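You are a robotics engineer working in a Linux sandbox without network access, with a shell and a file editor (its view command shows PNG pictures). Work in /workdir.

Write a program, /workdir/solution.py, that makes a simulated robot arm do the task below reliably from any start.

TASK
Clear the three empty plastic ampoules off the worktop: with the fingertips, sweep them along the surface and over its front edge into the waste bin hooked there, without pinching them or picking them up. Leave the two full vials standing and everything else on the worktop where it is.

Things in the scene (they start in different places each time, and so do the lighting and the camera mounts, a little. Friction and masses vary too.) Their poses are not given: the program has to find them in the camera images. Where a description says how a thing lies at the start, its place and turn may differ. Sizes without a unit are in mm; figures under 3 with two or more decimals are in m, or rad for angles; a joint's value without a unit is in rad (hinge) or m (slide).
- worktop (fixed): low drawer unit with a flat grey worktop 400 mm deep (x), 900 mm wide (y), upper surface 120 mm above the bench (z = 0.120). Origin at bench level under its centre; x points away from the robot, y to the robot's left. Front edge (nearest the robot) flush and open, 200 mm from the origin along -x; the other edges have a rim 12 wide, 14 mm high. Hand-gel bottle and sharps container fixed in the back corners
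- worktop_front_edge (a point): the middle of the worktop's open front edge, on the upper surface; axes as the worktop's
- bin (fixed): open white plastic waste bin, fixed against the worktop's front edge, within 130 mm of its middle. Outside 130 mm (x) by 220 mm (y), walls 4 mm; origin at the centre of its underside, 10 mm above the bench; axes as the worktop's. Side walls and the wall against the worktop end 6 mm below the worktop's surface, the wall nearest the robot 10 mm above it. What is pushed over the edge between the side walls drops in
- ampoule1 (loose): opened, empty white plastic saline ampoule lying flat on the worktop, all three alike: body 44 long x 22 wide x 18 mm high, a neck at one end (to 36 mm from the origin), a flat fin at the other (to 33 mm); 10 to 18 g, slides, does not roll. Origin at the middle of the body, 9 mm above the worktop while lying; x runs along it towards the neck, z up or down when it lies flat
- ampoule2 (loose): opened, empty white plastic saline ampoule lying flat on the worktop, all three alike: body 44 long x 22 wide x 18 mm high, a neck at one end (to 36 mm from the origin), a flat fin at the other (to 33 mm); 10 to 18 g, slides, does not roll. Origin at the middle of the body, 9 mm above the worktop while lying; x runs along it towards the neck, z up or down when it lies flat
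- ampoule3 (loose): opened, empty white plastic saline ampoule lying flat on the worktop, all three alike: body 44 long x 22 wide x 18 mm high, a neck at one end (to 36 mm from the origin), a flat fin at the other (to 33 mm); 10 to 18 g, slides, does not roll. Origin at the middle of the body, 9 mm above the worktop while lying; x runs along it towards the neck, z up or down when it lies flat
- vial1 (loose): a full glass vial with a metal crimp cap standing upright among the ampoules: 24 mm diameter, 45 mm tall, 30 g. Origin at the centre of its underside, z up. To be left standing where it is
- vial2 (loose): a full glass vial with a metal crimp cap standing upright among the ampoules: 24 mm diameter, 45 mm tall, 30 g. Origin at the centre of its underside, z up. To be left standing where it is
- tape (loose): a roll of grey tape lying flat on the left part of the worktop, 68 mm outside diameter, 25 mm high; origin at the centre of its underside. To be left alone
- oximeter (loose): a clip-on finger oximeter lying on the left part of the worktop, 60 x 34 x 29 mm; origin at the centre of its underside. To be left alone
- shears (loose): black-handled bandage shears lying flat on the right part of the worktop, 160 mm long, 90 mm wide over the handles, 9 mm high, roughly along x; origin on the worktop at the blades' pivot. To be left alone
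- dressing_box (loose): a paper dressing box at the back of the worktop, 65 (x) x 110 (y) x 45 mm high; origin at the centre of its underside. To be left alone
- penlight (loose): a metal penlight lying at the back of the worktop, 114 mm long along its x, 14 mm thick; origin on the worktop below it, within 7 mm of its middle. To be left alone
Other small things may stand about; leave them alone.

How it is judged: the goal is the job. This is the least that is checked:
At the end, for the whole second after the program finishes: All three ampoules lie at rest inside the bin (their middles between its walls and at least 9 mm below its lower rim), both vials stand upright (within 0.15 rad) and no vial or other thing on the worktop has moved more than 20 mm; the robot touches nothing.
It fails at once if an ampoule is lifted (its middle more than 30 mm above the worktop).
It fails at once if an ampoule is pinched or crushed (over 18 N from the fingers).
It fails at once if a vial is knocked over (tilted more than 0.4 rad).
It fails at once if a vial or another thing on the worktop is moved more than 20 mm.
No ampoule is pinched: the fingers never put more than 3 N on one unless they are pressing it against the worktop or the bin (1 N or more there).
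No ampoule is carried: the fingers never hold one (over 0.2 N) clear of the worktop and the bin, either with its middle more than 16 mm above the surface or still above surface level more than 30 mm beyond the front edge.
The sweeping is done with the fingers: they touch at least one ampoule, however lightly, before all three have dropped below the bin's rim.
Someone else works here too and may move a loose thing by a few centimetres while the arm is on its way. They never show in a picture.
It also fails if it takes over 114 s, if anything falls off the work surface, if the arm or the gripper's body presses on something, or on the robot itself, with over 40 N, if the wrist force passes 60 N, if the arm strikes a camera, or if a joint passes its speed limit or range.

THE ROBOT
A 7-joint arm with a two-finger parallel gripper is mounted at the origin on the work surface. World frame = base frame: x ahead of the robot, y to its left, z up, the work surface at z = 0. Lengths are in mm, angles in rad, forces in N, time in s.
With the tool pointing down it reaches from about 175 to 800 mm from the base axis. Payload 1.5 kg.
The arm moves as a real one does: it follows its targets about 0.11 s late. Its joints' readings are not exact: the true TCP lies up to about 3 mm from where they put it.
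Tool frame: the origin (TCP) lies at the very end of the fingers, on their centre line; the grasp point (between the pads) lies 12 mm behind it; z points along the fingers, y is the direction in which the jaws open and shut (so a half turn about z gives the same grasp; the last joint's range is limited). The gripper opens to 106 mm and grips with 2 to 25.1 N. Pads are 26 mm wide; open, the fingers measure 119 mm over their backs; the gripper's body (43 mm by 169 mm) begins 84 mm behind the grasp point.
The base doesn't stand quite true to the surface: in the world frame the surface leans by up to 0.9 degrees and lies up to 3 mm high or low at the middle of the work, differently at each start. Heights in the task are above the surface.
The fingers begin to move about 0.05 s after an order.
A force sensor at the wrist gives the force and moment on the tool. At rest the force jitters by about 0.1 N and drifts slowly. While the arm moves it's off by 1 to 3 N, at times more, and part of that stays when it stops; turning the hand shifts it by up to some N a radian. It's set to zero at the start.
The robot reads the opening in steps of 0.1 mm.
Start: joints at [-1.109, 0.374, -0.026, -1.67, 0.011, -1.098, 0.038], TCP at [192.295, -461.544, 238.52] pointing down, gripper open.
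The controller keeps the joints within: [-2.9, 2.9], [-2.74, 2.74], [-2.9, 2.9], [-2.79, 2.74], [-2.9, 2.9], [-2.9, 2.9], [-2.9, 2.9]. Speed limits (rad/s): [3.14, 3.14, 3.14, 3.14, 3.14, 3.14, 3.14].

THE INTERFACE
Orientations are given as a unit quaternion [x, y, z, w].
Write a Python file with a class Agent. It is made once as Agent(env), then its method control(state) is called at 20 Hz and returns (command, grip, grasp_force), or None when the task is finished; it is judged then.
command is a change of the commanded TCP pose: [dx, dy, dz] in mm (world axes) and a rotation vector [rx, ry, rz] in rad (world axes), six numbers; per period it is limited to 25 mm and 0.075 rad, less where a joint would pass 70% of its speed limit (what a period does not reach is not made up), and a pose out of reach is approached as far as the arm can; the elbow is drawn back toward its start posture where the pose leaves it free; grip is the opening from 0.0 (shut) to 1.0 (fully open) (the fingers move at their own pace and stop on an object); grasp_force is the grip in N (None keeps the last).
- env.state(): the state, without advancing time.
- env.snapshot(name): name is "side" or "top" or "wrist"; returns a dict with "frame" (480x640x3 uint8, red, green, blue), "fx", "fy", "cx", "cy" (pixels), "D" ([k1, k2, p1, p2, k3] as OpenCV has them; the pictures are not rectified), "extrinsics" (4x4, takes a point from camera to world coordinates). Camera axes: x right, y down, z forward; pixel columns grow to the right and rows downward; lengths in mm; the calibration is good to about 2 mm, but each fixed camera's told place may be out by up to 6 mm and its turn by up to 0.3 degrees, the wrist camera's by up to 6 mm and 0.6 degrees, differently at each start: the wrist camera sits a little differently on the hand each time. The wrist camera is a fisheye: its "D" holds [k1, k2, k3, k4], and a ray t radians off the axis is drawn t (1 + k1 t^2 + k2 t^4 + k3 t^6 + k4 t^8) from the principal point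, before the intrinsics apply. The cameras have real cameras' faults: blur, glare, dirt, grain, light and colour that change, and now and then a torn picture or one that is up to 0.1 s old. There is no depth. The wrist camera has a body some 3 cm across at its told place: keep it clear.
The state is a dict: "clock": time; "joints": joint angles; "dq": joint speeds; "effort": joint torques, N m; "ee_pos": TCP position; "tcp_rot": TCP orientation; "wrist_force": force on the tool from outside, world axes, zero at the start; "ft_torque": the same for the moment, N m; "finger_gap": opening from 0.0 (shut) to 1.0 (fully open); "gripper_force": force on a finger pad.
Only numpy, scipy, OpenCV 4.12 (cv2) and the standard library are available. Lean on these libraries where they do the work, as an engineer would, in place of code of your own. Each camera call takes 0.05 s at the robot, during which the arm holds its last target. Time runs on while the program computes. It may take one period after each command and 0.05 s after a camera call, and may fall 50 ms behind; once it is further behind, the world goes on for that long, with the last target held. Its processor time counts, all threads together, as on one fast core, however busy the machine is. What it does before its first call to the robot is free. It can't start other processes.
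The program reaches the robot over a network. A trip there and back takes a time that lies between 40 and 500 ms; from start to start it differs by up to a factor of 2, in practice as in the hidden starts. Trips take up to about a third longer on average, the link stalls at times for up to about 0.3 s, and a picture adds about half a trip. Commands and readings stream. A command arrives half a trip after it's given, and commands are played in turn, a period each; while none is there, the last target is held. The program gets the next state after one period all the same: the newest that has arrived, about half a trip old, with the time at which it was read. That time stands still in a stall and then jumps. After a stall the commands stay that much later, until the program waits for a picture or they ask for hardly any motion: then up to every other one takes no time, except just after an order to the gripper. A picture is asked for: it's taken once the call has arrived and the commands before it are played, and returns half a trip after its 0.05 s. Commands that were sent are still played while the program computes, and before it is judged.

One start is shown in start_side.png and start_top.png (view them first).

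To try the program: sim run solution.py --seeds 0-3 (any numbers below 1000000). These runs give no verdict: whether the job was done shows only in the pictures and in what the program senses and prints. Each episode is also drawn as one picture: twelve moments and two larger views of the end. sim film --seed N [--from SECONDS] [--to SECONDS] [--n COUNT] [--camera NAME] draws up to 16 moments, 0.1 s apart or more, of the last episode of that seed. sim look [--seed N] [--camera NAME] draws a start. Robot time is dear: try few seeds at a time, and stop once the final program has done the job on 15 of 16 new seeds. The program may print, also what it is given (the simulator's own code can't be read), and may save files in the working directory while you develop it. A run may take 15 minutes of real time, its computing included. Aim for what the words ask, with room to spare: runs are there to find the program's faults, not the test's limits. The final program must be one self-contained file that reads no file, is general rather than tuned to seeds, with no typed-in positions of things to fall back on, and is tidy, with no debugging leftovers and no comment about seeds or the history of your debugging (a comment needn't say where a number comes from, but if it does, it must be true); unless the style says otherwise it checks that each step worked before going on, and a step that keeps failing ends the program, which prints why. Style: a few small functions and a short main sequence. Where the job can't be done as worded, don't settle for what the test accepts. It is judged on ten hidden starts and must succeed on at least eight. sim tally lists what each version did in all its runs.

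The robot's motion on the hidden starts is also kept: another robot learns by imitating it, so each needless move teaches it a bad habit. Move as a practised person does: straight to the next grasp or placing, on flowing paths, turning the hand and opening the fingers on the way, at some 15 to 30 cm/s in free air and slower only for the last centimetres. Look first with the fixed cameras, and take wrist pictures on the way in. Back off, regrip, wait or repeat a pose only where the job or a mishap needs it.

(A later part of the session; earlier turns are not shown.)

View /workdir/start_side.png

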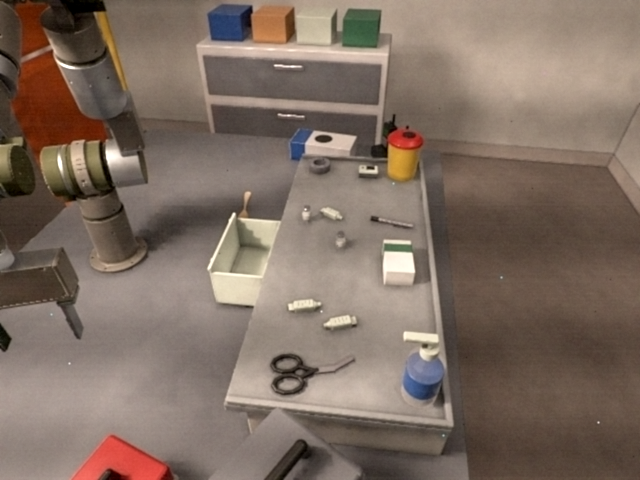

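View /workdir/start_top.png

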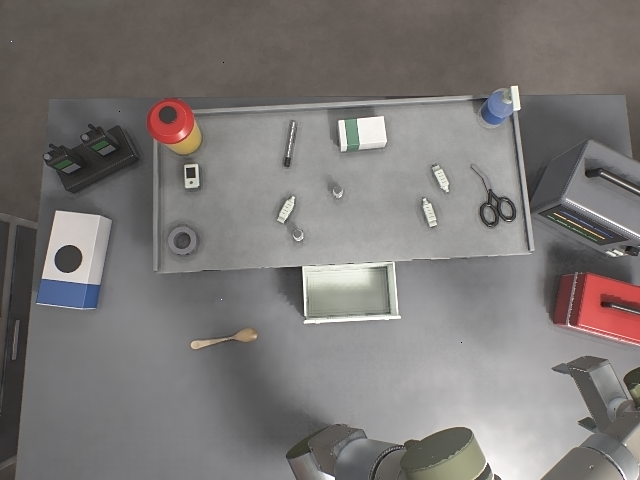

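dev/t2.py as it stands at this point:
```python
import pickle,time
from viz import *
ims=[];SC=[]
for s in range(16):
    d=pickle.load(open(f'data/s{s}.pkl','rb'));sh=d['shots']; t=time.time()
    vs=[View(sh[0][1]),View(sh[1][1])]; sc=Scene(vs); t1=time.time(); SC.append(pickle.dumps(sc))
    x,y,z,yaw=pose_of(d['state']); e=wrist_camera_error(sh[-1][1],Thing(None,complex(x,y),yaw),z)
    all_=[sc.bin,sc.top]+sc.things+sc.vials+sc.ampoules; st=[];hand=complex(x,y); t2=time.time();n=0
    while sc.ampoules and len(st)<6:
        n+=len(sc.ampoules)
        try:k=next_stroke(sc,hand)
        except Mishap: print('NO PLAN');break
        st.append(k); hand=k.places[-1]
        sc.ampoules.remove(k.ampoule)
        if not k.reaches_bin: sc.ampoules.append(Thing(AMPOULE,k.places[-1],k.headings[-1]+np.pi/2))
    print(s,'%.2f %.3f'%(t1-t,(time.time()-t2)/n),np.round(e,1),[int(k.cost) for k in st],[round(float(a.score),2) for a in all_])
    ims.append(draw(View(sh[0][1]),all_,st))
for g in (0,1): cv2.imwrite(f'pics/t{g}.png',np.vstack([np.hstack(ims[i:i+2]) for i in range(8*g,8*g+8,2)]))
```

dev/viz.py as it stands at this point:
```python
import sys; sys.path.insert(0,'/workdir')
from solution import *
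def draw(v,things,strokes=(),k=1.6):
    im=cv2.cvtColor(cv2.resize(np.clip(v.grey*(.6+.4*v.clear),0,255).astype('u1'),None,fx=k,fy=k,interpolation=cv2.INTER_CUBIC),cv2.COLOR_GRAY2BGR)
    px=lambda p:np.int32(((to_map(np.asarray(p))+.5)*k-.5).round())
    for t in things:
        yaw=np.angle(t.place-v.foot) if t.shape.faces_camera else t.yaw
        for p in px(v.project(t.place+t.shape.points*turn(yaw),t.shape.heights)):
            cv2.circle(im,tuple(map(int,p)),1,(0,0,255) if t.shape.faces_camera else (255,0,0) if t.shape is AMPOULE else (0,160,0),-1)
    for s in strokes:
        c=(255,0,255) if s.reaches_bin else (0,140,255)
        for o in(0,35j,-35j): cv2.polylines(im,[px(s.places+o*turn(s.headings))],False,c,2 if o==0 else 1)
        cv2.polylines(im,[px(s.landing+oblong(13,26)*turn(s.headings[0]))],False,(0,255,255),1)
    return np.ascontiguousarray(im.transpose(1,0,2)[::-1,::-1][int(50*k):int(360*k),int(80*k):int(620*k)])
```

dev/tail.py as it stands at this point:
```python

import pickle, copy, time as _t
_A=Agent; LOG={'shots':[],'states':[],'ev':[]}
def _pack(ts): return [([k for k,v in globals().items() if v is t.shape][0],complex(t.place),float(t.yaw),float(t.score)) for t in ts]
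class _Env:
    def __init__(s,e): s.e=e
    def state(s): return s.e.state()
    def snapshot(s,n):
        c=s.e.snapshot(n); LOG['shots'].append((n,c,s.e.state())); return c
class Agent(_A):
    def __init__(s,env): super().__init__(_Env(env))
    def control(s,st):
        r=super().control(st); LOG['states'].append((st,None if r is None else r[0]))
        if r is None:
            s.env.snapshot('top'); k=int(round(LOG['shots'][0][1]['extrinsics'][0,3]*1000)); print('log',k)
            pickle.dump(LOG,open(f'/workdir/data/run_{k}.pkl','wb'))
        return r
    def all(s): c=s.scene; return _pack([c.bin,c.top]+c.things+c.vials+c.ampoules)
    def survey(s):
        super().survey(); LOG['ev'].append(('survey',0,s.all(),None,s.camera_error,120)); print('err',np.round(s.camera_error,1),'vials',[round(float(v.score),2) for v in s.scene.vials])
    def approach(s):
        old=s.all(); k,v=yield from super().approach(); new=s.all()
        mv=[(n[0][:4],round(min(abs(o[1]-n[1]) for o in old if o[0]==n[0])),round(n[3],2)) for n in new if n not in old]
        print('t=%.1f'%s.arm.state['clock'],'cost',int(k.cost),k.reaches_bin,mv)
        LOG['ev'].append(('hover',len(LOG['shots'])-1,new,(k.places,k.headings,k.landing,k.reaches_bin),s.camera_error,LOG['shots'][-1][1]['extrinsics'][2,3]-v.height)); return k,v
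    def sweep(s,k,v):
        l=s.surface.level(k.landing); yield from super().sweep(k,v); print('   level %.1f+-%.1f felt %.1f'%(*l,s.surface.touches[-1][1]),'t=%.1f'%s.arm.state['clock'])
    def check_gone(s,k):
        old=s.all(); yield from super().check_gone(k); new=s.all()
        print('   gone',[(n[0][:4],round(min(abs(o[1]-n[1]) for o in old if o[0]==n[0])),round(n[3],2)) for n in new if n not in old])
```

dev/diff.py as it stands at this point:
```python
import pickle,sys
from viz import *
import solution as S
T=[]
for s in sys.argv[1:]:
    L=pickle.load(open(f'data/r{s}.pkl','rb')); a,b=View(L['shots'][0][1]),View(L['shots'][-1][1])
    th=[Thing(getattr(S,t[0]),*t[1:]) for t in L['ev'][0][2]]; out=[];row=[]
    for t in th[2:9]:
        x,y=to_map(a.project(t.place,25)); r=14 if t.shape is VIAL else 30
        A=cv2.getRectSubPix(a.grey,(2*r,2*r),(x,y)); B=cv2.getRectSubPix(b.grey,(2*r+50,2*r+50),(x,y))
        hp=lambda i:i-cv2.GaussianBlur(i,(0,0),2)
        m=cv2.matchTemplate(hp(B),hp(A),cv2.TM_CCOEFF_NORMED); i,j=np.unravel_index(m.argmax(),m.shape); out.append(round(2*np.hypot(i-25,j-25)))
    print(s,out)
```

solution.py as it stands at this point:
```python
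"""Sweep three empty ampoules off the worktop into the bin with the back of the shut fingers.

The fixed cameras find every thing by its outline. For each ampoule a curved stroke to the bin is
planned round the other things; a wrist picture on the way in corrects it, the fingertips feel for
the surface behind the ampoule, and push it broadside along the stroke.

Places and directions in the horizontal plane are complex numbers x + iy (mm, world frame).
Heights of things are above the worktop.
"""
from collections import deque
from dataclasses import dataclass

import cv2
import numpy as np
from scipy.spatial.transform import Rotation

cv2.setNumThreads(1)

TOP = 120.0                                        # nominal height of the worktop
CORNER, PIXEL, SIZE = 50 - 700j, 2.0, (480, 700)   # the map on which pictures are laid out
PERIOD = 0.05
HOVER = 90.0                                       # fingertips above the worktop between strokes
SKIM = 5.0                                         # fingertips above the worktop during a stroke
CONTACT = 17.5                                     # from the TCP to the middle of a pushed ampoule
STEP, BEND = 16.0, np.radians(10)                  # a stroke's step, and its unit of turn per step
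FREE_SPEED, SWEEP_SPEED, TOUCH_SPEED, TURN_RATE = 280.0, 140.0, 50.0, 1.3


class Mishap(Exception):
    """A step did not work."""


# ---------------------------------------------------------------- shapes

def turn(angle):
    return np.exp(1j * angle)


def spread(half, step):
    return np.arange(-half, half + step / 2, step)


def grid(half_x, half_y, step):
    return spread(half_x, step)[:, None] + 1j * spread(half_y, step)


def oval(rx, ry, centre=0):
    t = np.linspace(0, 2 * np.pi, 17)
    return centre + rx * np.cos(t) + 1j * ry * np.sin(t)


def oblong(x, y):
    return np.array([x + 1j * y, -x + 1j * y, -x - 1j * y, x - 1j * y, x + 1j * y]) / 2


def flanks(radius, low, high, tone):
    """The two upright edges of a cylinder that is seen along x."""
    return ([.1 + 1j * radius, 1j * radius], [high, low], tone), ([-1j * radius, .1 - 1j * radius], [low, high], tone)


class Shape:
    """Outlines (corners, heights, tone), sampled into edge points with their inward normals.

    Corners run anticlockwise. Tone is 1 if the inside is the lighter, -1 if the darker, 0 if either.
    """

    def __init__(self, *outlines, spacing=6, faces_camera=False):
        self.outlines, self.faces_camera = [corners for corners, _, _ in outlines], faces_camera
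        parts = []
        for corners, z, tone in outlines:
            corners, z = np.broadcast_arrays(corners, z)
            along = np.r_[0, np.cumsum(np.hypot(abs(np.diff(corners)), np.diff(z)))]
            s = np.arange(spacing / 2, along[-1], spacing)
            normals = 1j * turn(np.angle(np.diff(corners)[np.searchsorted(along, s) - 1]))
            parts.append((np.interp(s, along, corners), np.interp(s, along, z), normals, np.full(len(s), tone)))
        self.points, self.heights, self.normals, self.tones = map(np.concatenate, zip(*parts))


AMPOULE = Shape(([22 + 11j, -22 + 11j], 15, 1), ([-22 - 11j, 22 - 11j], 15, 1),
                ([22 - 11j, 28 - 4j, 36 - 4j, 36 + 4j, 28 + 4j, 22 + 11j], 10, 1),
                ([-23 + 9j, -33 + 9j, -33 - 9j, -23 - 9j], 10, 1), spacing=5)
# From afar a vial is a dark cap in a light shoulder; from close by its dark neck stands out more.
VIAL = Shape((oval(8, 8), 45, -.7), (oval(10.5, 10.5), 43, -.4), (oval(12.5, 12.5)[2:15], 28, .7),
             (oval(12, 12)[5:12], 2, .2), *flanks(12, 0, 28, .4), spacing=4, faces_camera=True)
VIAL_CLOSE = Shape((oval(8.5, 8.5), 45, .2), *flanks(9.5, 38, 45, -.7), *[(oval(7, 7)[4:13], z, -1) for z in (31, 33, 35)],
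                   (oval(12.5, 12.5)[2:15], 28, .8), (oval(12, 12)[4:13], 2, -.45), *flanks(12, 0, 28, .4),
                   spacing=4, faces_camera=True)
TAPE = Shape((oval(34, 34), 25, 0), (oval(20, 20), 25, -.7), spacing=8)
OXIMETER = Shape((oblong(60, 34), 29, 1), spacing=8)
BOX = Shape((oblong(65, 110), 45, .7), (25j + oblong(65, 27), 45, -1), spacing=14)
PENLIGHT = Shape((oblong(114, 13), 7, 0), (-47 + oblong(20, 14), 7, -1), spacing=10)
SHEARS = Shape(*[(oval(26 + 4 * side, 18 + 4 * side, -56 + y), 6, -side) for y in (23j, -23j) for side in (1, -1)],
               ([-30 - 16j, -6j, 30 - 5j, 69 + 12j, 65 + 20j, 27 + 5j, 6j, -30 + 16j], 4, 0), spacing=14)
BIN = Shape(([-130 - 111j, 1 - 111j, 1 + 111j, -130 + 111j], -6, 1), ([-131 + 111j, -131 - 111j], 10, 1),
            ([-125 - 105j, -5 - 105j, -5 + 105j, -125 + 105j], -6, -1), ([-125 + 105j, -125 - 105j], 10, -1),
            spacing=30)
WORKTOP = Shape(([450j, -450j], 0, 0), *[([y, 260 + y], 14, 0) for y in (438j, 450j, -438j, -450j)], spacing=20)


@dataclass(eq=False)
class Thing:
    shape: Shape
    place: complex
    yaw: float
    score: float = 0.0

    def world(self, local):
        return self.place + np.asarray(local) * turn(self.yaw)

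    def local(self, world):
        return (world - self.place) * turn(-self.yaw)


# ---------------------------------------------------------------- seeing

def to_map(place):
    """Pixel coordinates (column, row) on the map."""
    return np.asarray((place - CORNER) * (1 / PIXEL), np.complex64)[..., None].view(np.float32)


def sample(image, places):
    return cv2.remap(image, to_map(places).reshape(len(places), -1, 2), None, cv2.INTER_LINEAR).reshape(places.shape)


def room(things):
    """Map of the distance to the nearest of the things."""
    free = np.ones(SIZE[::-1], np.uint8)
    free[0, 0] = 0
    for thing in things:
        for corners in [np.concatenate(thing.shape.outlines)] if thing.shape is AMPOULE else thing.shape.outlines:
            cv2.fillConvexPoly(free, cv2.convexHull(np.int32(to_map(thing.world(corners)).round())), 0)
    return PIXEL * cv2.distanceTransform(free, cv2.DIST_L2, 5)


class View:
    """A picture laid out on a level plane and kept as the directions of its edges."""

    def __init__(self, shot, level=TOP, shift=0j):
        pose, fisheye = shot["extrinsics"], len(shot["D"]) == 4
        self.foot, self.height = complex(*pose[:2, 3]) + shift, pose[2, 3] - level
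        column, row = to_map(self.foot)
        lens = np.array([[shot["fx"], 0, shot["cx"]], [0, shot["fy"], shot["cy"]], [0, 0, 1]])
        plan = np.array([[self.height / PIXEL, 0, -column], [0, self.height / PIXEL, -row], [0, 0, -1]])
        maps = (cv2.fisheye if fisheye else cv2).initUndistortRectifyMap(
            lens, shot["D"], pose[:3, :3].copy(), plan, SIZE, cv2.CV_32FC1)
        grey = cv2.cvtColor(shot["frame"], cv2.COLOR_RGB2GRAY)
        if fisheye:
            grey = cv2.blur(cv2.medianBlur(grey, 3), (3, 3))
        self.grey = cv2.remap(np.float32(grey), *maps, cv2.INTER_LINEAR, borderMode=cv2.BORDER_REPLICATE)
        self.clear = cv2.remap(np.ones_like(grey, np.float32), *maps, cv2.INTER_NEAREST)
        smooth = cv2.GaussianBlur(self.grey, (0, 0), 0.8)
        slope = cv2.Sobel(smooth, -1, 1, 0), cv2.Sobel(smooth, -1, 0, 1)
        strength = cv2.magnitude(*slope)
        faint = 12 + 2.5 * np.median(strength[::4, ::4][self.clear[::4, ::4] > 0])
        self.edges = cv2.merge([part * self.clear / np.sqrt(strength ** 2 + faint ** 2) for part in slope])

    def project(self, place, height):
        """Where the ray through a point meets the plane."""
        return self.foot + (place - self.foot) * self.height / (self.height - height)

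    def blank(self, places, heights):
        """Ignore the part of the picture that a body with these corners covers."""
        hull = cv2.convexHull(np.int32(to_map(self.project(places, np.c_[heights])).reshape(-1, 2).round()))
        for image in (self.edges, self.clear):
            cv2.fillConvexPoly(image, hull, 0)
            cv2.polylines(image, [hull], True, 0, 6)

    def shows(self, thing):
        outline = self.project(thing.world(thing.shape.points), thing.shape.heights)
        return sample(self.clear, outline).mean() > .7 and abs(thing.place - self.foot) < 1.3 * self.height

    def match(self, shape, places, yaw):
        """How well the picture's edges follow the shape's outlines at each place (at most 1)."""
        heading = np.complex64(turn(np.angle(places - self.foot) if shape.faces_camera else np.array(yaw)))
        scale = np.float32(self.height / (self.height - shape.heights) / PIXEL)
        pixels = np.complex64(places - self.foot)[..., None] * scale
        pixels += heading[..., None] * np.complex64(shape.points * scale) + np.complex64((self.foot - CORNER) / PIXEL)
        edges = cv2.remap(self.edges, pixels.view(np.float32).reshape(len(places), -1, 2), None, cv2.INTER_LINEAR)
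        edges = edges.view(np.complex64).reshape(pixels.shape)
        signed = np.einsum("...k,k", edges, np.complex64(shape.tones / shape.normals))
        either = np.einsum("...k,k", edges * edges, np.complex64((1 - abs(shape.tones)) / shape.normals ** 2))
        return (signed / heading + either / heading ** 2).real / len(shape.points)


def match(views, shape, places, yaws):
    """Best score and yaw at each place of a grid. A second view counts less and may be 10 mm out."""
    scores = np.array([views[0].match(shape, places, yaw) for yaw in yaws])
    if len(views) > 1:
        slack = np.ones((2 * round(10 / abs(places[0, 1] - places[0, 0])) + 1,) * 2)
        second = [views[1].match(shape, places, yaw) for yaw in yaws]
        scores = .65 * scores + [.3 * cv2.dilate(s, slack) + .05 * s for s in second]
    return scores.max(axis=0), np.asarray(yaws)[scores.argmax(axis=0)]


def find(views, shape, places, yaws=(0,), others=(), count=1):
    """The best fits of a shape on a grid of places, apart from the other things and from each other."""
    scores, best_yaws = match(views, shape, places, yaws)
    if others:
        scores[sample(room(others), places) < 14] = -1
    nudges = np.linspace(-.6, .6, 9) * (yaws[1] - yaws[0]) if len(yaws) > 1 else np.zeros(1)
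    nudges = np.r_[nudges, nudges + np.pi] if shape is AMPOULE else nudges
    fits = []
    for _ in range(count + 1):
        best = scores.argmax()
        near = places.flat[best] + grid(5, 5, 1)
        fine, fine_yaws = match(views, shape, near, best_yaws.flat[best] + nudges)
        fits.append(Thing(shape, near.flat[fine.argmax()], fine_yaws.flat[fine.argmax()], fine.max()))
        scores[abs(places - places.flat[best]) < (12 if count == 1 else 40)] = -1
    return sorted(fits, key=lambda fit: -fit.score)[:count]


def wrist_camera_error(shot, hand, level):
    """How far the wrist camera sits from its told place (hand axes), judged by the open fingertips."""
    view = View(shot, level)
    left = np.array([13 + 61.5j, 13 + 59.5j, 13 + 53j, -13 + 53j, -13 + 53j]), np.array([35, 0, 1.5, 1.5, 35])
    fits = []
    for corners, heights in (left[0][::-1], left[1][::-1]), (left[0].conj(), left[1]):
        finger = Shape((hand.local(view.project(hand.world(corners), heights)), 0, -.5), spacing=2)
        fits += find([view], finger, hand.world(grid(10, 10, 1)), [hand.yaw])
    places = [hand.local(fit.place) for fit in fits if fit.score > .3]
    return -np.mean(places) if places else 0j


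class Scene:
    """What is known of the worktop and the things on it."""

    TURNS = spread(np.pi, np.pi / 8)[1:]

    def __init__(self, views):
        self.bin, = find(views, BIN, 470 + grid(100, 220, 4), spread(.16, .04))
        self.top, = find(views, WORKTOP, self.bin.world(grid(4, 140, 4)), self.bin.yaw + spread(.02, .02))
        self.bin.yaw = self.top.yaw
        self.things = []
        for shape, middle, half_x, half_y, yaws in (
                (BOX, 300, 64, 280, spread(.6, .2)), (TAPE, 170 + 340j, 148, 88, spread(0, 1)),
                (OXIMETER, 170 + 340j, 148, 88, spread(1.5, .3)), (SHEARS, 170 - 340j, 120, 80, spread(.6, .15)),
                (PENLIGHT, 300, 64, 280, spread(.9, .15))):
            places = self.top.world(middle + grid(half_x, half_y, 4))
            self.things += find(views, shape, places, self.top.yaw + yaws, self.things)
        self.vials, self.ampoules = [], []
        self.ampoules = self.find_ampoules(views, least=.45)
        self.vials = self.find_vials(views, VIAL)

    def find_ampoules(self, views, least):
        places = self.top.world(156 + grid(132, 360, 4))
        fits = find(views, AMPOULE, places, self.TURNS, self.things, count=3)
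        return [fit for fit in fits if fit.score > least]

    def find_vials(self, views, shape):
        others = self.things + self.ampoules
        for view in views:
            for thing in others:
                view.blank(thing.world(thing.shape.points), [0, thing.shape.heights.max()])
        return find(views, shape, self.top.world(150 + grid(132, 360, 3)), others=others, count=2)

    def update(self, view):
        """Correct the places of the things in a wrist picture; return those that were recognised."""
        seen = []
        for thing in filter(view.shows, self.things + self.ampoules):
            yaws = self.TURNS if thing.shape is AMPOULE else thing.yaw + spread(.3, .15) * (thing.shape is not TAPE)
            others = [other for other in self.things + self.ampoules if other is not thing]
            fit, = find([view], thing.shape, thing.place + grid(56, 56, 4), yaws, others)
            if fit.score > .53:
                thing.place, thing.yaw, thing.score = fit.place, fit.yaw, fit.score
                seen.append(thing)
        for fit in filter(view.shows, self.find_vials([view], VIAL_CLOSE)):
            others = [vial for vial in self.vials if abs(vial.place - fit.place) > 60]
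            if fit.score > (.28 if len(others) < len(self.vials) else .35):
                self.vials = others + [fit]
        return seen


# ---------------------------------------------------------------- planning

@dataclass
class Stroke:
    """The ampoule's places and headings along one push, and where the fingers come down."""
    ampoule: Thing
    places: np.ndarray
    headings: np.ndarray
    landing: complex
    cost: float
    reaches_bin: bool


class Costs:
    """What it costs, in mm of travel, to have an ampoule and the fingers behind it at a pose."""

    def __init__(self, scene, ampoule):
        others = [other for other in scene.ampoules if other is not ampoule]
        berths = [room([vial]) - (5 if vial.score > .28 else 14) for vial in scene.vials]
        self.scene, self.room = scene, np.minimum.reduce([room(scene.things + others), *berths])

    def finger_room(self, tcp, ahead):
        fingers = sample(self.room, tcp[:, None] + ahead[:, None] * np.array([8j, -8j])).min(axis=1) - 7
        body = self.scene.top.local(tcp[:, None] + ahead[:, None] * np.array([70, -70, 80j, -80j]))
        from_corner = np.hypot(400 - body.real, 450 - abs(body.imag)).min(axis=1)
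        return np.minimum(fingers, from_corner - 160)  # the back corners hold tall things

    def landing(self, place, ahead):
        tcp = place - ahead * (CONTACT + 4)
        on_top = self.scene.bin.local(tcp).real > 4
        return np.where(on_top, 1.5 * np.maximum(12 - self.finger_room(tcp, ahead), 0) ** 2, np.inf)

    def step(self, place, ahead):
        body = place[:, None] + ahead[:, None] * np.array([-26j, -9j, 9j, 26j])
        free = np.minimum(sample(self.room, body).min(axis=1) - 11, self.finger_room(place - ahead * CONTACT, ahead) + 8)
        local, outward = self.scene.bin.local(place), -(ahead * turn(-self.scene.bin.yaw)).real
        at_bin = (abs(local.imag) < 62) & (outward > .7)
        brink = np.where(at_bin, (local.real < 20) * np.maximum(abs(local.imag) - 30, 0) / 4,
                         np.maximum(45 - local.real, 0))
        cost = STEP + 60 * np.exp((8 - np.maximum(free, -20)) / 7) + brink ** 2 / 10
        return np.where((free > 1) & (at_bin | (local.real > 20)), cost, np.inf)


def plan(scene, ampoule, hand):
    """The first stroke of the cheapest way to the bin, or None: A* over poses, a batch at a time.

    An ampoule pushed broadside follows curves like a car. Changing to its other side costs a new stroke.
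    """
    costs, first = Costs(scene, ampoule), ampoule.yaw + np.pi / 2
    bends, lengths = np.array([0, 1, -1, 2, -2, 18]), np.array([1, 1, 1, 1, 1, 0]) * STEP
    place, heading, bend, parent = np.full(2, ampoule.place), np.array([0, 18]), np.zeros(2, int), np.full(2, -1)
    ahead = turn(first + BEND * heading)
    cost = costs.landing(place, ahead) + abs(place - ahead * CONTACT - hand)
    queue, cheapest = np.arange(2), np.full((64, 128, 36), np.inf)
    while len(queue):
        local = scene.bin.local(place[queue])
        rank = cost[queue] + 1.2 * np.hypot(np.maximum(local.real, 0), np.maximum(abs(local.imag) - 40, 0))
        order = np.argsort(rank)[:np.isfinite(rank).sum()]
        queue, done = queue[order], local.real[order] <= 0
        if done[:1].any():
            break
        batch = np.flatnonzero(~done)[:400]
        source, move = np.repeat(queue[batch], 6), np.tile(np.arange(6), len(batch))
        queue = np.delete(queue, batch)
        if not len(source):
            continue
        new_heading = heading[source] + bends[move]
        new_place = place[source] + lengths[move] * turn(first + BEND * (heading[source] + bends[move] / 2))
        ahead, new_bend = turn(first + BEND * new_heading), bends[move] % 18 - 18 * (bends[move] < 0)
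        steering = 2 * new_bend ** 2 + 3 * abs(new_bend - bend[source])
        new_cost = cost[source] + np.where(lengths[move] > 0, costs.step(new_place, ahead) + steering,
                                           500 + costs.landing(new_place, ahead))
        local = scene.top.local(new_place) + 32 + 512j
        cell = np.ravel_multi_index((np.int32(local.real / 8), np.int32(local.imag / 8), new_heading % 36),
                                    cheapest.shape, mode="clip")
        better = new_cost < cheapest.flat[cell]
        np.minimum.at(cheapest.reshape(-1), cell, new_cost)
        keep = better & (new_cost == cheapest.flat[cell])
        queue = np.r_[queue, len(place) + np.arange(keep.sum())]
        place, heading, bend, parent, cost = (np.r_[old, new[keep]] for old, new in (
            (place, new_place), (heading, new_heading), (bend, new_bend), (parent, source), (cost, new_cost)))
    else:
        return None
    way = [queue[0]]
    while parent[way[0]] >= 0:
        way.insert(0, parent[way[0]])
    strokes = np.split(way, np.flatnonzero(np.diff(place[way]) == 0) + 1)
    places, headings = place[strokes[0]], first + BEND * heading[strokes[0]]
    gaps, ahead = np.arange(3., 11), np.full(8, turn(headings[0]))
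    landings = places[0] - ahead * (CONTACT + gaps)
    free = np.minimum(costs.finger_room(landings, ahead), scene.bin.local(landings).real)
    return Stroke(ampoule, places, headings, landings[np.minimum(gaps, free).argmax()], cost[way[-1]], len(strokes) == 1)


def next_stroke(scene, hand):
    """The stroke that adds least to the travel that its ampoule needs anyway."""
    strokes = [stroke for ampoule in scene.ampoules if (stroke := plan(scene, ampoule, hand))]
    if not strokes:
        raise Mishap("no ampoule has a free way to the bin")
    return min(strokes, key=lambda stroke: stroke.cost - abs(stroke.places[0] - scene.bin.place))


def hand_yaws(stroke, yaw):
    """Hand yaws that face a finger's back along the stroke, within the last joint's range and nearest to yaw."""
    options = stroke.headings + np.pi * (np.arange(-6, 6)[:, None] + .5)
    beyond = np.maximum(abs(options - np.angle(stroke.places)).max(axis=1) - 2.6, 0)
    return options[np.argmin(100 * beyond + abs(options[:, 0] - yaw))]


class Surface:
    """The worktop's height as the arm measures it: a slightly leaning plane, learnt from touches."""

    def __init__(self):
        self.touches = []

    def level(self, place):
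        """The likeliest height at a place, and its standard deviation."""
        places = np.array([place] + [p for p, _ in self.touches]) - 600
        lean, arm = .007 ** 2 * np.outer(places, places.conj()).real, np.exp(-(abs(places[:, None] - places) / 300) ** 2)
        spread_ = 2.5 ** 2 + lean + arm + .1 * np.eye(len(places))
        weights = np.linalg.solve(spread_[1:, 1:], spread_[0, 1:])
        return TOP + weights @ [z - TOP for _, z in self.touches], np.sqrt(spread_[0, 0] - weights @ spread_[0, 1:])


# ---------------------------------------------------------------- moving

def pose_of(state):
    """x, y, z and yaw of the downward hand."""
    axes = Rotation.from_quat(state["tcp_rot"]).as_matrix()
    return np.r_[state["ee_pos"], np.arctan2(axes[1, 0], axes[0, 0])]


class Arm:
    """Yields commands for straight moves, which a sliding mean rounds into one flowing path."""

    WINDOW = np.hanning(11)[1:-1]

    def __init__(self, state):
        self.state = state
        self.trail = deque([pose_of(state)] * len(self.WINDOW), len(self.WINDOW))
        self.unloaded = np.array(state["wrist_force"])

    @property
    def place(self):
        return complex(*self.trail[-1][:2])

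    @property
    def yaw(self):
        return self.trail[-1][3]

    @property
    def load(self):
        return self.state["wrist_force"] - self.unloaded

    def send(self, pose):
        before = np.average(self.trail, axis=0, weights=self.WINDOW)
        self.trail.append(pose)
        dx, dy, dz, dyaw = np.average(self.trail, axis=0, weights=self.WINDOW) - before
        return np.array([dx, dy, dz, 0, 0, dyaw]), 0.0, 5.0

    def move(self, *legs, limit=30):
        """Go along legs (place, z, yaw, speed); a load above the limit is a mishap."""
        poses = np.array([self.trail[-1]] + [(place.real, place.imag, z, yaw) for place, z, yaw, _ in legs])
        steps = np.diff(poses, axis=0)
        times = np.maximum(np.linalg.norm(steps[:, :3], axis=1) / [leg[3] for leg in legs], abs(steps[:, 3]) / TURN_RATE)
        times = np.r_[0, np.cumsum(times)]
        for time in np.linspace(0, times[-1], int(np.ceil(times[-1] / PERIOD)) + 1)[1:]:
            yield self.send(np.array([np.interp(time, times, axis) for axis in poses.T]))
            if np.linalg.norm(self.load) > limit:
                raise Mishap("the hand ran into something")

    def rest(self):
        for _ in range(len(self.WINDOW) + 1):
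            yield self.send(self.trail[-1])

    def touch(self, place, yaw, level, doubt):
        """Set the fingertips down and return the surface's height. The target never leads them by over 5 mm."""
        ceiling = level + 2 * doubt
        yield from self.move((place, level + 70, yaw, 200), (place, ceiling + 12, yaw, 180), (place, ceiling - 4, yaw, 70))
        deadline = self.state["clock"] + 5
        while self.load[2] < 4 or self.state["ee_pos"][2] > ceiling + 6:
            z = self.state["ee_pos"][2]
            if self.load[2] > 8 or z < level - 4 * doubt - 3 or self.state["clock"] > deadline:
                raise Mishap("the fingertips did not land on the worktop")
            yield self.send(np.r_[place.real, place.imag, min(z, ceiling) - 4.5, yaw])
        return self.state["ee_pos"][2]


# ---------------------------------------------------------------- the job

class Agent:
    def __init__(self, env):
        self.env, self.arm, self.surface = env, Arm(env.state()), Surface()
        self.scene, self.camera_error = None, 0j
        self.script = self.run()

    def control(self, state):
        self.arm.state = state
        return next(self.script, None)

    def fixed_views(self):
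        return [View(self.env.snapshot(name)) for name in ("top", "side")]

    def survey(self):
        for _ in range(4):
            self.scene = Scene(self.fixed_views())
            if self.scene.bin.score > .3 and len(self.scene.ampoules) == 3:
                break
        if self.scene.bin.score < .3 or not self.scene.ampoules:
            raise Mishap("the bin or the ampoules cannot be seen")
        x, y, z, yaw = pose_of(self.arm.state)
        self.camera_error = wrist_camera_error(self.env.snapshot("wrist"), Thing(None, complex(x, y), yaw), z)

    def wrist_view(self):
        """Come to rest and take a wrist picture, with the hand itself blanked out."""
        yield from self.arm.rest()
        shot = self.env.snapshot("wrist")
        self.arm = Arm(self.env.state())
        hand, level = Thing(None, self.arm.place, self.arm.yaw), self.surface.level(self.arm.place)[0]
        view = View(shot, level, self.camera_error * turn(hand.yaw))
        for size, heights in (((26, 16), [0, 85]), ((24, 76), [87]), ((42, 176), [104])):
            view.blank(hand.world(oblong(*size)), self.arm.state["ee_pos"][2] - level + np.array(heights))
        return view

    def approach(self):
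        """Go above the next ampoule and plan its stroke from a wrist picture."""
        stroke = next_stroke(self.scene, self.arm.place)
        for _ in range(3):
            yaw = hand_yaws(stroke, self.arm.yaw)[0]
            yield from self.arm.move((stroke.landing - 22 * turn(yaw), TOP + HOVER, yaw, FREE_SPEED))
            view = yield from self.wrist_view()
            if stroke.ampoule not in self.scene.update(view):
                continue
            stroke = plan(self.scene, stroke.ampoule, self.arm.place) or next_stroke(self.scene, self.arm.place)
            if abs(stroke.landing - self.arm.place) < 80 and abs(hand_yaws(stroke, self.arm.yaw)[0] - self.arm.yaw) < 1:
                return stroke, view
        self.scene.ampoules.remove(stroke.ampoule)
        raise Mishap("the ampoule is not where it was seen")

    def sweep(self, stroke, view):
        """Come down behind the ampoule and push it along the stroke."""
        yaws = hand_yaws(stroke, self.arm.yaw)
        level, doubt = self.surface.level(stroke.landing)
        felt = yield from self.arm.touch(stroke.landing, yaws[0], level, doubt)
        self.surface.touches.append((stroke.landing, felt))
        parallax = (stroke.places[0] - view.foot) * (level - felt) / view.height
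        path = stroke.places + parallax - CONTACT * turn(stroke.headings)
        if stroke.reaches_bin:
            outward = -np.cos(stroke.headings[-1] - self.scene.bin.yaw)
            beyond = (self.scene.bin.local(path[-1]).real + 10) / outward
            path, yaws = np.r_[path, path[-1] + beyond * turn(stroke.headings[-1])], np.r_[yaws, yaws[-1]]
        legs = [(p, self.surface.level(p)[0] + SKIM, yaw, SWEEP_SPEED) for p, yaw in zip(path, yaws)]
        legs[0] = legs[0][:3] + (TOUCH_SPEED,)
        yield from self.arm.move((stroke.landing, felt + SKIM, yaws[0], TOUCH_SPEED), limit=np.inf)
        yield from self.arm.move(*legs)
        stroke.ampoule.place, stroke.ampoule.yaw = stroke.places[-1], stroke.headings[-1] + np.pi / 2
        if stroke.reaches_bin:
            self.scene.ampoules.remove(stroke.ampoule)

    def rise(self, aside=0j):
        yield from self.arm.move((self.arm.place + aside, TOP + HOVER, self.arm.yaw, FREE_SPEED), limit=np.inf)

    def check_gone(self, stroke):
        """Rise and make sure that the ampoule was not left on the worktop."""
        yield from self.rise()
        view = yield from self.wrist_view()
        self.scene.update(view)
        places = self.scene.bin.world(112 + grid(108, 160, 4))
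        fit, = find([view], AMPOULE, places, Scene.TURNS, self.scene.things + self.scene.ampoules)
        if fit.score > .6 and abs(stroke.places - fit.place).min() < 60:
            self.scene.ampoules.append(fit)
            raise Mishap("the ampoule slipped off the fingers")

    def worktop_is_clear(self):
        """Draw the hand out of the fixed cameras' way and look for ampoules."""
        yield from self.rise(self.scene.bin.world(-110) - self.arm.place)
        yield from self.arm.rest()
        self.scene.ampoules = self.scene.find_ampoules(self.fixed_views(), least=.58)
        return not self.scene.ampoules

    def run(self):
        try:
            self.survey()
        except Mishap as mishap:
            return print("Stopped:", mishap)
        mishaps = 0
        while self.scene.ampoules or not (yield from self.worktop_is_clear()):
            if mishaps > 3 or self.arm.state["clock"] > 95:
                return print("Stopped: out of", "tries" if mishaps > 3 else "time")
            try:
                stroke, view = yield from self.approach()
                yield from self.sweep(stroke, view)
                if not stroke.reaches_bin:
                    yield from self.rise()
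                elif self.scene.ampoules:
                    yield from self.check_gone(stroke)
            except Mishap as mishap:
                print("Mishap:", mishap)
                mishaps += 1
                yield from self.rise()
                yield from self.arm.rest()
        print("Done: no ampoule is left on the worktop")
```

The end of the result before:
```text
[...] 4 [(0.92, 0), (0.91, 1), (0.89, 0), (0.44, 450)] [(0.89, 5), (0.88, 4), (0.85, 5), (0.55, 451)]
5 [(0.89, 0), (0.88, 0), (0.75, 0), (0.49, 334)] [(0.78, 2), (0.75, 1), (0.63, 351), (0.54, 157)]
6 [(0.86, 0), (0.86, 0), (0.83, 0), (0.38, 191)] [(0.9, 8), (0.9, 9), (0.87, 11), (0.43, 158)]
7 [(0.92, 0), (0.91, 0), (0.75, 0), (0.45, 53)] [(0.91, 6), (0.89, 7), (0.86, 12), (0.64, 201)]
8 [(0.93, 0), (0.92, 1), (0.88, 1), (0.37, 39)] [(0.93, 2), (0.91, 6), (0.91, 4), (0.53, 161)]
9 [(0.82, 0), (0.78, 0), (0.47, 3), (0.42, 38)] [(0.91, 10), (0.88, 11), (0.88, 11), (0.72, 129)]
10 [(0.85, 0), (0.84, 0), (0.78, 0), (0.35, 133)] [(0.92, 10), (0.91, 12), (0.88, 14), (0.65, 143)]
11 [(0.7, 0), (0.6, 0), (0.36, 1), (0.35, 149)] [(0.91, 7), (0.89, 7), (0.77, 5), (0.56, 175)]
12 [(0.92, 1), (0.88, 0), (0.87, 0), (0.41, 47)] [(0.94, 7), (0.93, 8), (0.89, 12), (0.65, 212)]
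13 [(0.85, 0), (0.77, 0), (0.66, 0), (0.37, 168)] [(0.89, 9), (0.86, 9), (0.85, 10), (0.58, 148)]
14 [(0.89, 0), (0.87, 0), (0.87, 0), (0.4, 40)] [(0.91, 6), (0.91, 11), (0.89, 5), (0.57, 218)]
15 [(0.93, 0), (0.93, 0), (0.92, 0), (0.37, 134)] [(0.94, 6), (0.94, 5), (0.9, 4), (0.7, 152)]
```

```bash
cd /workdir; python3 - <<'E'
s=open('solution.py').read()
def R(a,b):
    global s
    assert s.count(a)==1,a
    s=s.replace(a,b)
def B(a,b,new):
    global s
    s=s[:s.index(a)]+new+(s[s.index(b):] if b else '')
B("TOP = 120.0","class Mishap",'''TOP = 120.0                                        # nominal height of the worktop
AMPOULE_COUNT = 3
CORNER, PIXEL, SIZE = 50 - 700j, 2.0, (480, 700)   # the map on which pictures are laid out
PERIOD = 0.05
HOVER = 90.0                                       # fingertips above the worktop between strokes
SKIM = 5.0                                         # fingertips above the worktop during a stroke
LEAD = 4.5                                         # how far the target may lead fingertips that feel their way
CONTACT = 17.5                                     # from the TCP to the middle of a pushed ampoule
STEP, BEND, HALF_TURN = 16.0, np.pi / 18, 18       # a stroke's step, its unit of turn, and the units in pi
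FREE_SPEED, SWEEP_SPEED, TOUCH_SPEED, TURN_RATE = 280.0, 140.0, 50.0, 1.3


''')
R('''        for corners in [np.concatenate(thing.shape.outlines)] if thing.shape is AMPOULE else thing.shape.outlines:
''','''        for corners in thing.shape.outlines if thing.shape is SHEARS else [thing.shape.points]:
''')
R('''        self.grey = cv2.remap(np.float32(grey)''','''        laid_out = cv2.remap(np.float32(grey)''')
R("GaussianBlur(self.grey,","GaussianBlur(laid_out,")
R('''    def shows(self, thing):
''','''    def shows(self, thing):
        """Whether a thing is in the picture, mostly uncovered and not seen too slantwise."""
''')
B("def wrist_camera_error","class Surface",'''def wrist_camera_error(shot, hand, level):
    """How far the wrist camera sits from its told place (hand axes), judged by the open fingertips."""
    view, places = View(shot, level), []
    corners = np.array([13 - 61.5j, 13 - 59.5j, 13 - 53j, -13 - 53j, -13 - 53j])
    heights = np.array([35, 0, 1.5, 1.5, 35])
    for tip, z in (corners, heights), (corners[::-1].conj(), heights[::-1]):
        finger = Shape((hand.local(view.project(hand.world(tip), z)), 0, -.5), spacing=2)
        fits = find([view], finger, hand.world(grid(10, 10, 1)), [hand.yaw])
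        places += [hand.local(fit.place) for fit in fits if fit.score > .3]
    return -np.mean(places) if places else 0j


class Scene:
    """What is known of the worktop and the things on it. Bin and worktop have their origins on the front edge."""

    def __init__(self, views):
        self.bin, = find(views, BIN, 470 + grid(100, 220, 4), spread(.16, .04))
        self.top, = find(views, WORKTOP, self.bin.world(grid(4, 140, 4)), self.bin.yaw + spread(.02, .02))
        self.bin.yaw, self.aligned = self.top.yaw, False
        self.things, self.ampoules = [], []
        for shape, middle, half_x, half_y, yaws in (
                (BOX, 300, 64, 280, spread(.6, .2)), (TAPE, 170 + 340j, 148, 88, np.zeros(1)),
                (OXIMETER, 170 + 340j, 148, 88, spread(1.5, .3)), (SHEARS, 170 - 340j, 120, 80, spread(.6, .15)),
                (PENLIGHT, 300, 64, 280, spread(.9, .15))):
            places = self.top.world(middle + grid(half_x, half_y, 4))
            self.things += find(views, shape, places, self.top.yaw + yaws, self.things)
        self.recount(views, AMPOULE_COUNT)
        self.vials = self.find_vials(views, VIAL)

    def add_ampoules(self, views, least, count, margin=24):
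        """Note and return up to count ampoules not yet known, at least margin from the front edge."""
        places = self.top.world(margin + 132 + grid(132, 360, 4))
        fits = find(views, AMPOULE, places, ALL_ROUND, self.things + self.ampoules, count)
        fits = [fit for fit in fits if fit.score > least]
        self.ampoules += fits
        return fits

    def recount(self, views, expected):
        """Look for ampoules with both fixed cameras, then with the side one alone in case of glare."""
        self.add_ampoules(views, .58, AMPOULE_COUNT)
        if len(self.ampoules) < expected:
            self.add_ampoules(views[1:], .75, expected - len(self.ampoules))

    def find_vials(self, views, shape):
        """The two likeliest vials. They are faint, so all else is first blanked out of the views."""
        others = self.things + self.ampoules
        for view in views:
            for thing in others:
                view.blank(thing.world(thing.shape.points), [0, thing.shape.heights.max()])
        return find(views, shape, self.top.world(150 + grid(132, 360, 3)), others=others, count=2)

    def update(self, view):
        """Correct the places of the things in a wrist picture; return how far each recognised one shifted."""
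        shifts, known = {}, self.things + self.ampoules
        for thing in filter(view.shows, known):
            yaws = {AMPOULE: ALL_ROUND, TAPE: [0]}.get(thing.shape, thing.yaw + spread(.45, .15))
            fit, = find([view], thing.shape, thing.place + grid(60, 60, 4), yaws, set(known) - {thing})
            if fit.score > .53:
                shifts[thing] = fit.place - thing.place
                thing.place, thing.yaw, thing.score = fit.place, fit.yaw, fit.score
        self.align(shifts)
        for fit in filter(view.shows, self.find_vials([view], VIAL_CLOSE)):
            others = [vial for vial in self.vials if abs(vial.place - fit.place) > 60]
            if fit.score > (SURE_VIAL if len(others) < len(self.vials) else SURE_VIAL + .07):
                self.vials = others + [fit]
        return shifts

    def align(self, shifts):
        """Once, take the fixed cameras' error, as the ampoules show it, out of all that only they have seen."""
        errors = [shift for thing, shift in shifts.items() if thing.shape is AMPOULE and abs(shift) < 18]
        if errors and not self.aligned:
            self.aligned = True
            for thing in {self.bin, self.top, *self.things, *self.vials, *self.ampoules} - set(shifts):
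                thing.place += np.mean(errors)


# ---------------------------------------------------------------- planning

@dataclass
class Stroke:
    """The ampoule's places and headings along one push, and where the fingers come down."""
    ampoule: Thing
    places: np.ndarray
    headings: np.ndarray
    landing: complex
    cost: float
    reaches_bin: bool


class Costs:
    """What it costs, in mm of travel, to have an ampoule at some places with the fingers pushing it ahead."""

    def __init__(self, scene, ampoule):
        others = [other for other in scene.ampoules if other is not ampoule]
        berths = [room([vial]) - (5 if vial.score > SURE_VIAL else 14) for vial in scene.vials]
        self.scene, self.room = scene, np.minimum.reduce([room(scene.things + others), *berths])

    def hand_room(self, tcp, ahead):
        """Room round the fingers, or between the hand and the tall things in the back corners if that is less."""
        fingers = sample(self.room, tcp[:, None] + ahead[:, None] * np.array([8j, -8j])).min(axis=1) - 7
        body = self.scene.top.local(tcp[:, None] + ahead[:, None] * np.array([70, -70, 80j, -80j]))
        return np.minimum(fingers, np.hypot(400 - body.real, 450 - abs(body.imag)).min(axis=1) - 160)

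    def landing(self, place, ahead):
        tcp = place - ahead * (CONTACT + 4)
        cost = 400 * np.exp(-np.maximum(self.hand_room(tcp, ahead), -20) / 3)
        return np.where(self.scene.bin.local(tcp).real > 4, cost, np.inf)

    def step(self, place, ahead):
        body = place[:, None] + ahead[:, None] * np.array([-26j, -9j, 9j, 26j])
        free = np.minimum(sample(self.room, body).min(axis=1) - 11, self.hand_room(place - ahead * CONTACT, ahead) + 8)
        to_bin, on_top = self.scene.bin.local(place), self.scene.top.local(place)
        at_bin = (abs(to_bin.imag) < 62) & ((ahead * turn(-self.scene.bin.yaw)).real < -.7)
        off_centre = (to_bin.real < 20) * np.maximum(abs(to_bin.imag) - 30, 0) / 4
        brink = np.where(at_bin, off_centre, np.maximum(45 - to_bin.real, 0))
        allowed = (free > 1) & (at_bin | (to_bin.real > 20)) & (on_top.real < 340) & (abs(on_top.imag) < 390)
        return np.where(allowed, STEP + 60 * np.exp((8 - np.maximum(free, 0)) / 7) + brink ** 2 / 10, np.inf)


NODE = np.dtype([("place", complex), ("heading", int), ("bend", int), ("cost", float), ("parent", int)])


def successors(nodes, parents, costs, first):
    """Poses one step on. Pushed broadside an ampoule steers like a car; its other side takes a new stroke."""
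    bend = np.tile([0, 1, -1, 2, -2, HALF_TURN], len(parents))
    pushed = bend != HALF_TURN
    new = np.repeat(nodes[parents], 6)
    new["place"] += pushed * STEP * turn(first + BEND * (new["heading"] + bend / 2))
    new["heading"] += bend
    ahead, steering = turn(first + BEND * new["heading"]), 2 * bend ** 2 + 3 * abs(bend - new["bend"])
    new["cost"] += np.where(pushed, costs.step(new["place"], ahead) + steering, 500 + costs.landing(new["place"], ahead))
    new["bend"], new["parent"] = bend * pushed, np.repeat(parents, 6)
    return new


def search(nodes, costs, first):
    """A* from the start nodes to the bin, a batch at a time. Returns the nodes of the way, or None."""
    queue, cheapest = np.flatnonzero(np.isfinite(nodes["cost"])), np.full((64, 128, 2 * HALF_TURN), np.inf)
    for rounds_left in range(250, -1, -1):
        to_bin = costs.scene.bin.local(nodes["place"][queue])
        rank = nodes["cost"][queue] + 1.2 * np.hypot(np.maximum(to_bin.real, 0), np.maximum(abs(to_bin.imag) - 40, 0))
        order = np.argsort(rank)
        queue, arrived = queue[order], to_bin.real[order] <= 0
        if arrived.all() or arrived[0] or not rounds_left:
            break
        batch = np.flatnonzero(~arrived)[:400]
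        new = successors(nodes, queue[batch], costs, first)
        spot = (costs.scene.top.local(new["place"]) + 32 + 512j) / 8
        cell = np.ravel_multi_index((np.int32(spot.real), np.int32(spot.imag), new["heading"]), cheapest.shape, "wrap")
        better = new["cost"] < cheapest.flat[cell] - 2
        np.minimum.at(cheapest.reshape(-1), cell, new["cost"])
        new = new[better & (new["cost"] == cheapest.flat[cell])]
        queue, nodes = np.r_[np.delete(queue, batch), len(nodes) + np.arange(len(new))], np.concatenate([nodes, new])
    if not arrived.any():
        return None
    way = [queue[arrived.argmax()]]
    while nodes["parent"][way[-1]] >= 0:
        way.append(nodes["parent"][way[-1]])
    return nodes[way[::-1]]


def plan(scene, ampoule, hand):
    """The first stroke of an ampoule's cheapest way to the bin, or None."""
    costs, first = Costs(scene, ampoule), ampoule.yaw + np.pi / 2
    starts = np.array([(ampoule.place, heading, 0, 0, -1) for heading in (0, HALF_TURN)], NODE)
    ahead = turn(first + BEND * starts["heading"])
    starts["cost"] = costs.landing(starts["place"], ahead) + abs(ampoule.place - ahead * CONTACT - hand)
    way = search(starts, costs, first)
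    if way is None:
        return None
    stroke, *later = np.split(way, np.flatnonzero(np.diff(way["place"]) == 0) + 1)
    headings, gaps = first + BEND * stroke["heading"], np.arange(3., 11)
    ahead = np.full(len(gaps), turn(headings[0]))
    landings = ampoule.place - ahead * (CONTACT + gaps)
    free = np.minimum.reduce([gaps, costs.hand_room(landings, ahead), scene.bin.local(landings).real])
    return Stroke(ampoule, stroke["place"], headings, landings[free.argmax()], way["cost"][-1], not later)


def next_stroke(scene, hand):
    """The stroke that adds least to the travel that its ampoule needs anyway."""
    strokes = [stroke for ampoule in scene.ampoules if (stroke := plan(scene, ampoule, hand))]
    if not strokes:
        raise Mishap("no ampoule has a free way to the bin")
    return min(strokes, key=lambda stroke: stroke.cost - abs(stroke.places[0] - scene.bin.place))


def hand_yaws(stroke, yaw):
    """Hand yaws that face a finger's back along the stroke, within the last joint's range and nearest to yaw."""
    options = stroke.headings + np.pi * (np.arange(-6, 6)[:, None] + .5)
    beyond = np.maximum(abs(options - np.angle(stroke.places)).max(axis=1) - 2.6, 0)
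    return options[np.argmin(100 * beyond + abs(options[:, 0] - yaw))]


''')
R('''

@dataclass(eq=False)''','''ALL_ROUND = spread(np.pi, np.pi / 8)[1:]
SURE_VIAL = .28                                    # a weaker fit may lie on the vial's shadow


@dataclass(eq=False)''')
B('''        lean, arm =''','''

# ---------------------------------------------------------------- moving''','''        lean = .007 ** 2 * np.outer(places, places.conj()).real
        arm_error = np.exp(-(abs(places[:, None] - places) / 300) ** 2)
        covariance = 2.5 ** 2 + lean + arm_error + .1 * np.eye(len(places))
        weights = np.linalg.solve(covariance[1:, 1:], covariance[0, 1:])
        level = TOP + weights @ [z - TOP for _, z in self.touches]
        return level, np.sqrt(covariance[0, 0] - weights @ covariance[0, 1:])
''')
R("height. The target never leads them by over 5 mm.","height.")
R("(place, ceiling - 4, yaw, 70)","(place, ceiling - LEAD, yaw, 70)")
R("ceiling) - 4.5","ceiling) - LEAD")
R('''    def send(self, pose):
''','''    def send(self, pose):
        """The command that takes in one more target, with the fingers shut."""
''')
B("class Agent:",None,'''class Agent:
    def __init__(self, env):
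        self.env, self.arm, self.surface = env, Arm(env.state()), Surface()
        self.scene, self.camera_error, self.left = None, 0j, AMPOULE_COUNT
        self.script = self.run()

    def control(self, state):
        self.arm.state = state
        return next(self.script, None)

    def fixed_views(self):
        return [View(self.env.snapshot(name)) for name in ("top", "side")]

    def survey(self):
        """Find everything with the fixed cameras and check the wrist camera's mount; return whether that worked."""
        x, y, z, yaw = pose_of(self.arm.state)
        self.camera_error = wrist_camera_error(self.env.snapshot("wrist"), Thing(None, complex(x, y), yaw), z)
        for _ in range(4):
            self.scene = Scene(self.fixed_views())
            if self.scene.bin.score > .3 and len(self.scene.ampoules) == AMPOULE_COUNT:
                break
        return self.scene.bin.score > .3 and len(self.scene.ampoules) > 0

    def wrist_view(self):
        """Come to rest and take a wrist picture, with the fingers, their slides and the gripper's body blanked out."""
        yield from self.arm.rest()
        shot = self.env.snapshot("wrist")
        self.arm = Arm(self.env.state())
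        hand, level = Thing(None, self.arm.place, self.arm.yaw), self.surface.level(self.arm.place)[0]
        view = View(shot, level, self.camera_error * turn(hand.yaw))
        for size, heights in (((26, 16), [0, 85]), ((24, 76), [87]), ((42, 176), [104])):
            view.blank(hand.world(oblong(*size)), self.arm.state["ee_pos"][2] - level + np.array(heights))
        return view

    def approach(self):
        """Go above the next ampoule, a little aside so that the fingers don't hide it, and plan from a picture."""
        stroke = next_stroke(self.scene, self.arm.place)
        for _ in range(4):
            ampoule, yaw = stroke.ampoule, hand_yaws(stroke, self.arm.yaw)[0]
            yield from self.arm.move((stroke.landing - 22 * turn(yaw), TOP + HOVER, yaw, FREE_SPEED))
            view = yield from self.wrist_view()
            if ampoule not in self.scene.update(view):
                continue
            stroke = plan(self.scene, ampoule, self.arm.place) or next_stroke(self.scene, self.arm.place)
            near = abs(stroke.landing - self.arm.place) < 90 and abs(hand_yaws(stroke, yaw)[0] - yaw) < 1
            if near and stroke.ampoule is ampoule:
                return stroke, view
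        self.scene.ampoules.remove(ampoule)
        raise Mishap("the ampoule is not where it was seen")

    def sweep(self, stroke, view):
        """Come down behind the ampoule and push it along the stroke, over the edge if that is where it leads."""
        yaws, ahead = hand_yaws(stroke, self.arm.yaw), turn(stroke.headings[-1])
        level, doubt = self.surface.level(stroke.landing)
        felt = yield from self.arm.touch(stroke.landing, yaws[0], level, doubt)
        self.surface.touches.append((stroke.landing, felt))
        parallax = (stroke.places[0] - view.foot) * (level - felt) / view.height
        path = stroke.places + parallax - CONTACT * turn(stroke.headings)
        legs = [(place, self.surface.level(place)[0] + SKIM, yaw, SWEEP_SPEED if i else TOUCH_SPEED)
                for i, (place, yaw) in enumerate(zip(path, yaws))]
        if stroke.reaches_bin:
            beyond = (self.scene.bin.local(path[-1]).real + 12) / -np.cos(stroke.headings[-1] - self.scene.bin.yaw)
            legs.append((path[-1] + beyond * ahead, *legs[-1][1:]))
        else:
            legs.append((path[-1] - 4 * ahead, *legs[-1][1:3], TOUCH_SPEED / 3))
        yield from self.arm.move((stroke.landing, felt + SKIM, yaws[0], TOUCH_SPEED), limit=np.inf)
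        stroke.ampoule.place = stroke.places[-1]
        try:
            yield from self.arm.move(*legs)
        except Mishap:
            stroke.ampoule.place = self.arm.place
            raise

    def rise(self, aside=0j):
        yield from self.arm.move((self.arm.place + aside, TOP + HOVER, self.arm.yaw, FREE_SPEED), limit=np.inf)

    def check_gone(self, stroke):
        """Look from above whether the swept ampoule was left on the worktop, and whether anything was moved."""
        view = yield from self.wrist_view()
        self.scene.update(view)
        for found in self.scene.add_ampoules([view], .68, 1, margin=4):
            if abs(stroke.places - found.place).min() < 60:
                self.left += 1
                raise Mishap("the ampoule slipped off the fingers")

    def clear_one(self):
        stroke, view = yield from self.approach()
        yield from self.sweep(stroke, view)
        if stroke.reaches_bin:
            self.scene.ampoules.remove(stroke.ampoule)
            self.left -= 1
        if self.scene.ampoules:
            yield from self.rise()
            if stroke.reaches_bin:
                yield from self.check_gone(stroke)

    def worktop_is_clear(self):
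        """Draw the hand out of the fixed cameras' way and look for ampoules."""
        yield from self.rise(self.scene.bin.world(-110) - self.arm.place)
        yield from self.arm.rest()
        self.scene.recount(self.fixed_views(), self.left)
        return not self.scene.ampoules

    def run(self):
        if not self.survey():
            return print("Stopped: the bin or the ampoules cannot be seen")
        mishaps = 0
        while self.scene.ampoules or not (yield from self.worktop_is_clear()):
            if mishaps > 3 or self.arm.state["clock"] > 90:
                return print("Stopped: too many mishaps" if mishaps > 3 else "Stopped: out of time")
            try:
                yield from self.clear_one()
            except Mishap as mishap:
                print("Mishap:", mishap)
                mishaps += 1
                yield from self.rise()
                yield from self.arm.rest()
        print("Done: the worktop is clear" if self.left <= 0 else f"Stopped: {self.left} ampoule(s) cannot be found")
''')
R('''        stroke.ampoule.place = stroke.places[-1]
        try:
            yield from self.arm.move(*legs)
        except Mishap:
            stroke.ampoule.place = self.arm.place
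            raise
''','''        try:
            yield from self.arm.move(*legs)
        finally:
            stroke.ampoule.place = self.arm.place + CONTACT * ahead
            stroke.ampoule.yaw = self.arm.yaw
''')
R('''        yield from self.sweep(stroke, view)
''','''        yield from self.sweep(stroke, view)
''')
R('''        self.scene.update(view)
        for found in self.scene.add_ampoules([view], .68, 1, margin=4):''','''        self.scene.update(view)
        for found in self.scene.add_ampoules([view], .68, 1, margin=4):''')
open('solution.py','w').write(s)
s=open('dev/viz.py').read()
s=s.replace("from solution import *","""import solution as S_
_src=open('/workdir/solution.py').read().replace('laid_out = cv2','laid_out = self.grey = cv2'); exec(_src,S_.__dict__)
from solution import *""")
open('dev/viz.py','w').write(s)
s=open('dev/tail.py').read()
s=s.replace("super().survey(); LOG","ok=super().survey(); LOG").replace("for v in s.scene.vials])","for v in s.scene.vials],'amp',[round(float(v.score),2) for v in s.scene.ampoules]); return ok")
s=s.replace("LOG['shots'][0][1]['extrinsics']","LOG['shots'][1][1]['extrinsics']")
open('dev/tail.py','w').write(s)
E
sed -i "s/L\['shots'\]\[0\]/[x for x in L['shots'] if x[0]=='top'][0]/" dev/show.py dev/diff.py
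python3 dev/syn.py; python3 dev/t2.py | cut -c1-60; awk 'length>120' solution.py
```

```text
0 13 150 [0.18766665 0.75235212 3.59650898] [ 7.55501366  9.09035694 13.12686338 25.06414986]
0 2.25 0.098 (6+2.5j) [1015, 272, 516] [0.7, 0.8, 0.75, 0.63
1 1.51 0.065 (4.5-4.3j) [1038, 527, 763] [0.75, 0.65, 0.5, 0
2 1.03 0.112 (5.5+2.5j) [773, 470, 949] [0.88, 0.79, 0.65, 0
3 1.27 0.073 (2+1j) [753, 489, 526] [0.62, 0.86, 0.78, 0.65,
4 1.33 0.084 -2.3j [878, 508, 711] [0.75, 0.81, 0.76, 0.68, 
5 0.88 0.042 (-3.8+2.5j) [683, 269, 409] [0.7, 0.69, 0.73, 0
6 1.10 0.096 (3.5+1.3j) [891, 484, 603] [0.66, 0.68, 0.72, 0
7 1.15 0.084 (2.5-1.3j) [729, 519, 576] [0.7, 0.88, 0.74, 0.
8 1.05 0.250 (4-2j) [937, 550, 718] [0.86, 0.78, 0.74, 0.69,
9 1.00 0.144 (2.3+2.5j) [957, 368, 616] [0.44, 0.59, 0.58, 0
10 0.90 0.057 (3.5-3.3j) [642, 415, 462] [0.67, 0.79, 0.63, 
11 1.38 0.071 (5+2j) [805, 306, 699] [0.47, 0.64, 0.28, 0.68
12 0.87 0.080 (0.8-1j) [707, 534, 916] [0.71, 0.82, 0.77, 0.
13 1.30 0.066 (5.7+6.3j) [1066, 501, 551] [0.62, 0.72, 0.7, 
14 0.88 0.102 (5.5+2.5j) [1036, 880, 790] [0.53, 0.82, 0.67,
15 0.89 0.153 (5-2.5j) [760, 752, 701] [0.77, 0.84, 0.77, 0.
VIAL_CLOSE = Shape((oval(8.5, 8.5), 45, .2), *flanks(9.5, 38, 45, -.7), *[(oval(7, 7)[4:13], z, -1) for z in (31, 33, 35)],
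    new["cost"] += np.where(pushed, costs.step(new["place"], ahead) + steering, 500 + costs.landing(new["place"], ahead))
        times = np.maximum(np.linalg.norm(steps[:, :3], axis=1) / [leg[3] for leg in legs], abs(steps[:, 3]) / TURN_RATE)
        yield from self.move((place, level + 70, yaw, 200), (place, ceiling + 12, yaw, 180), (place, ceiling - LEAD, yaw, 70))
```

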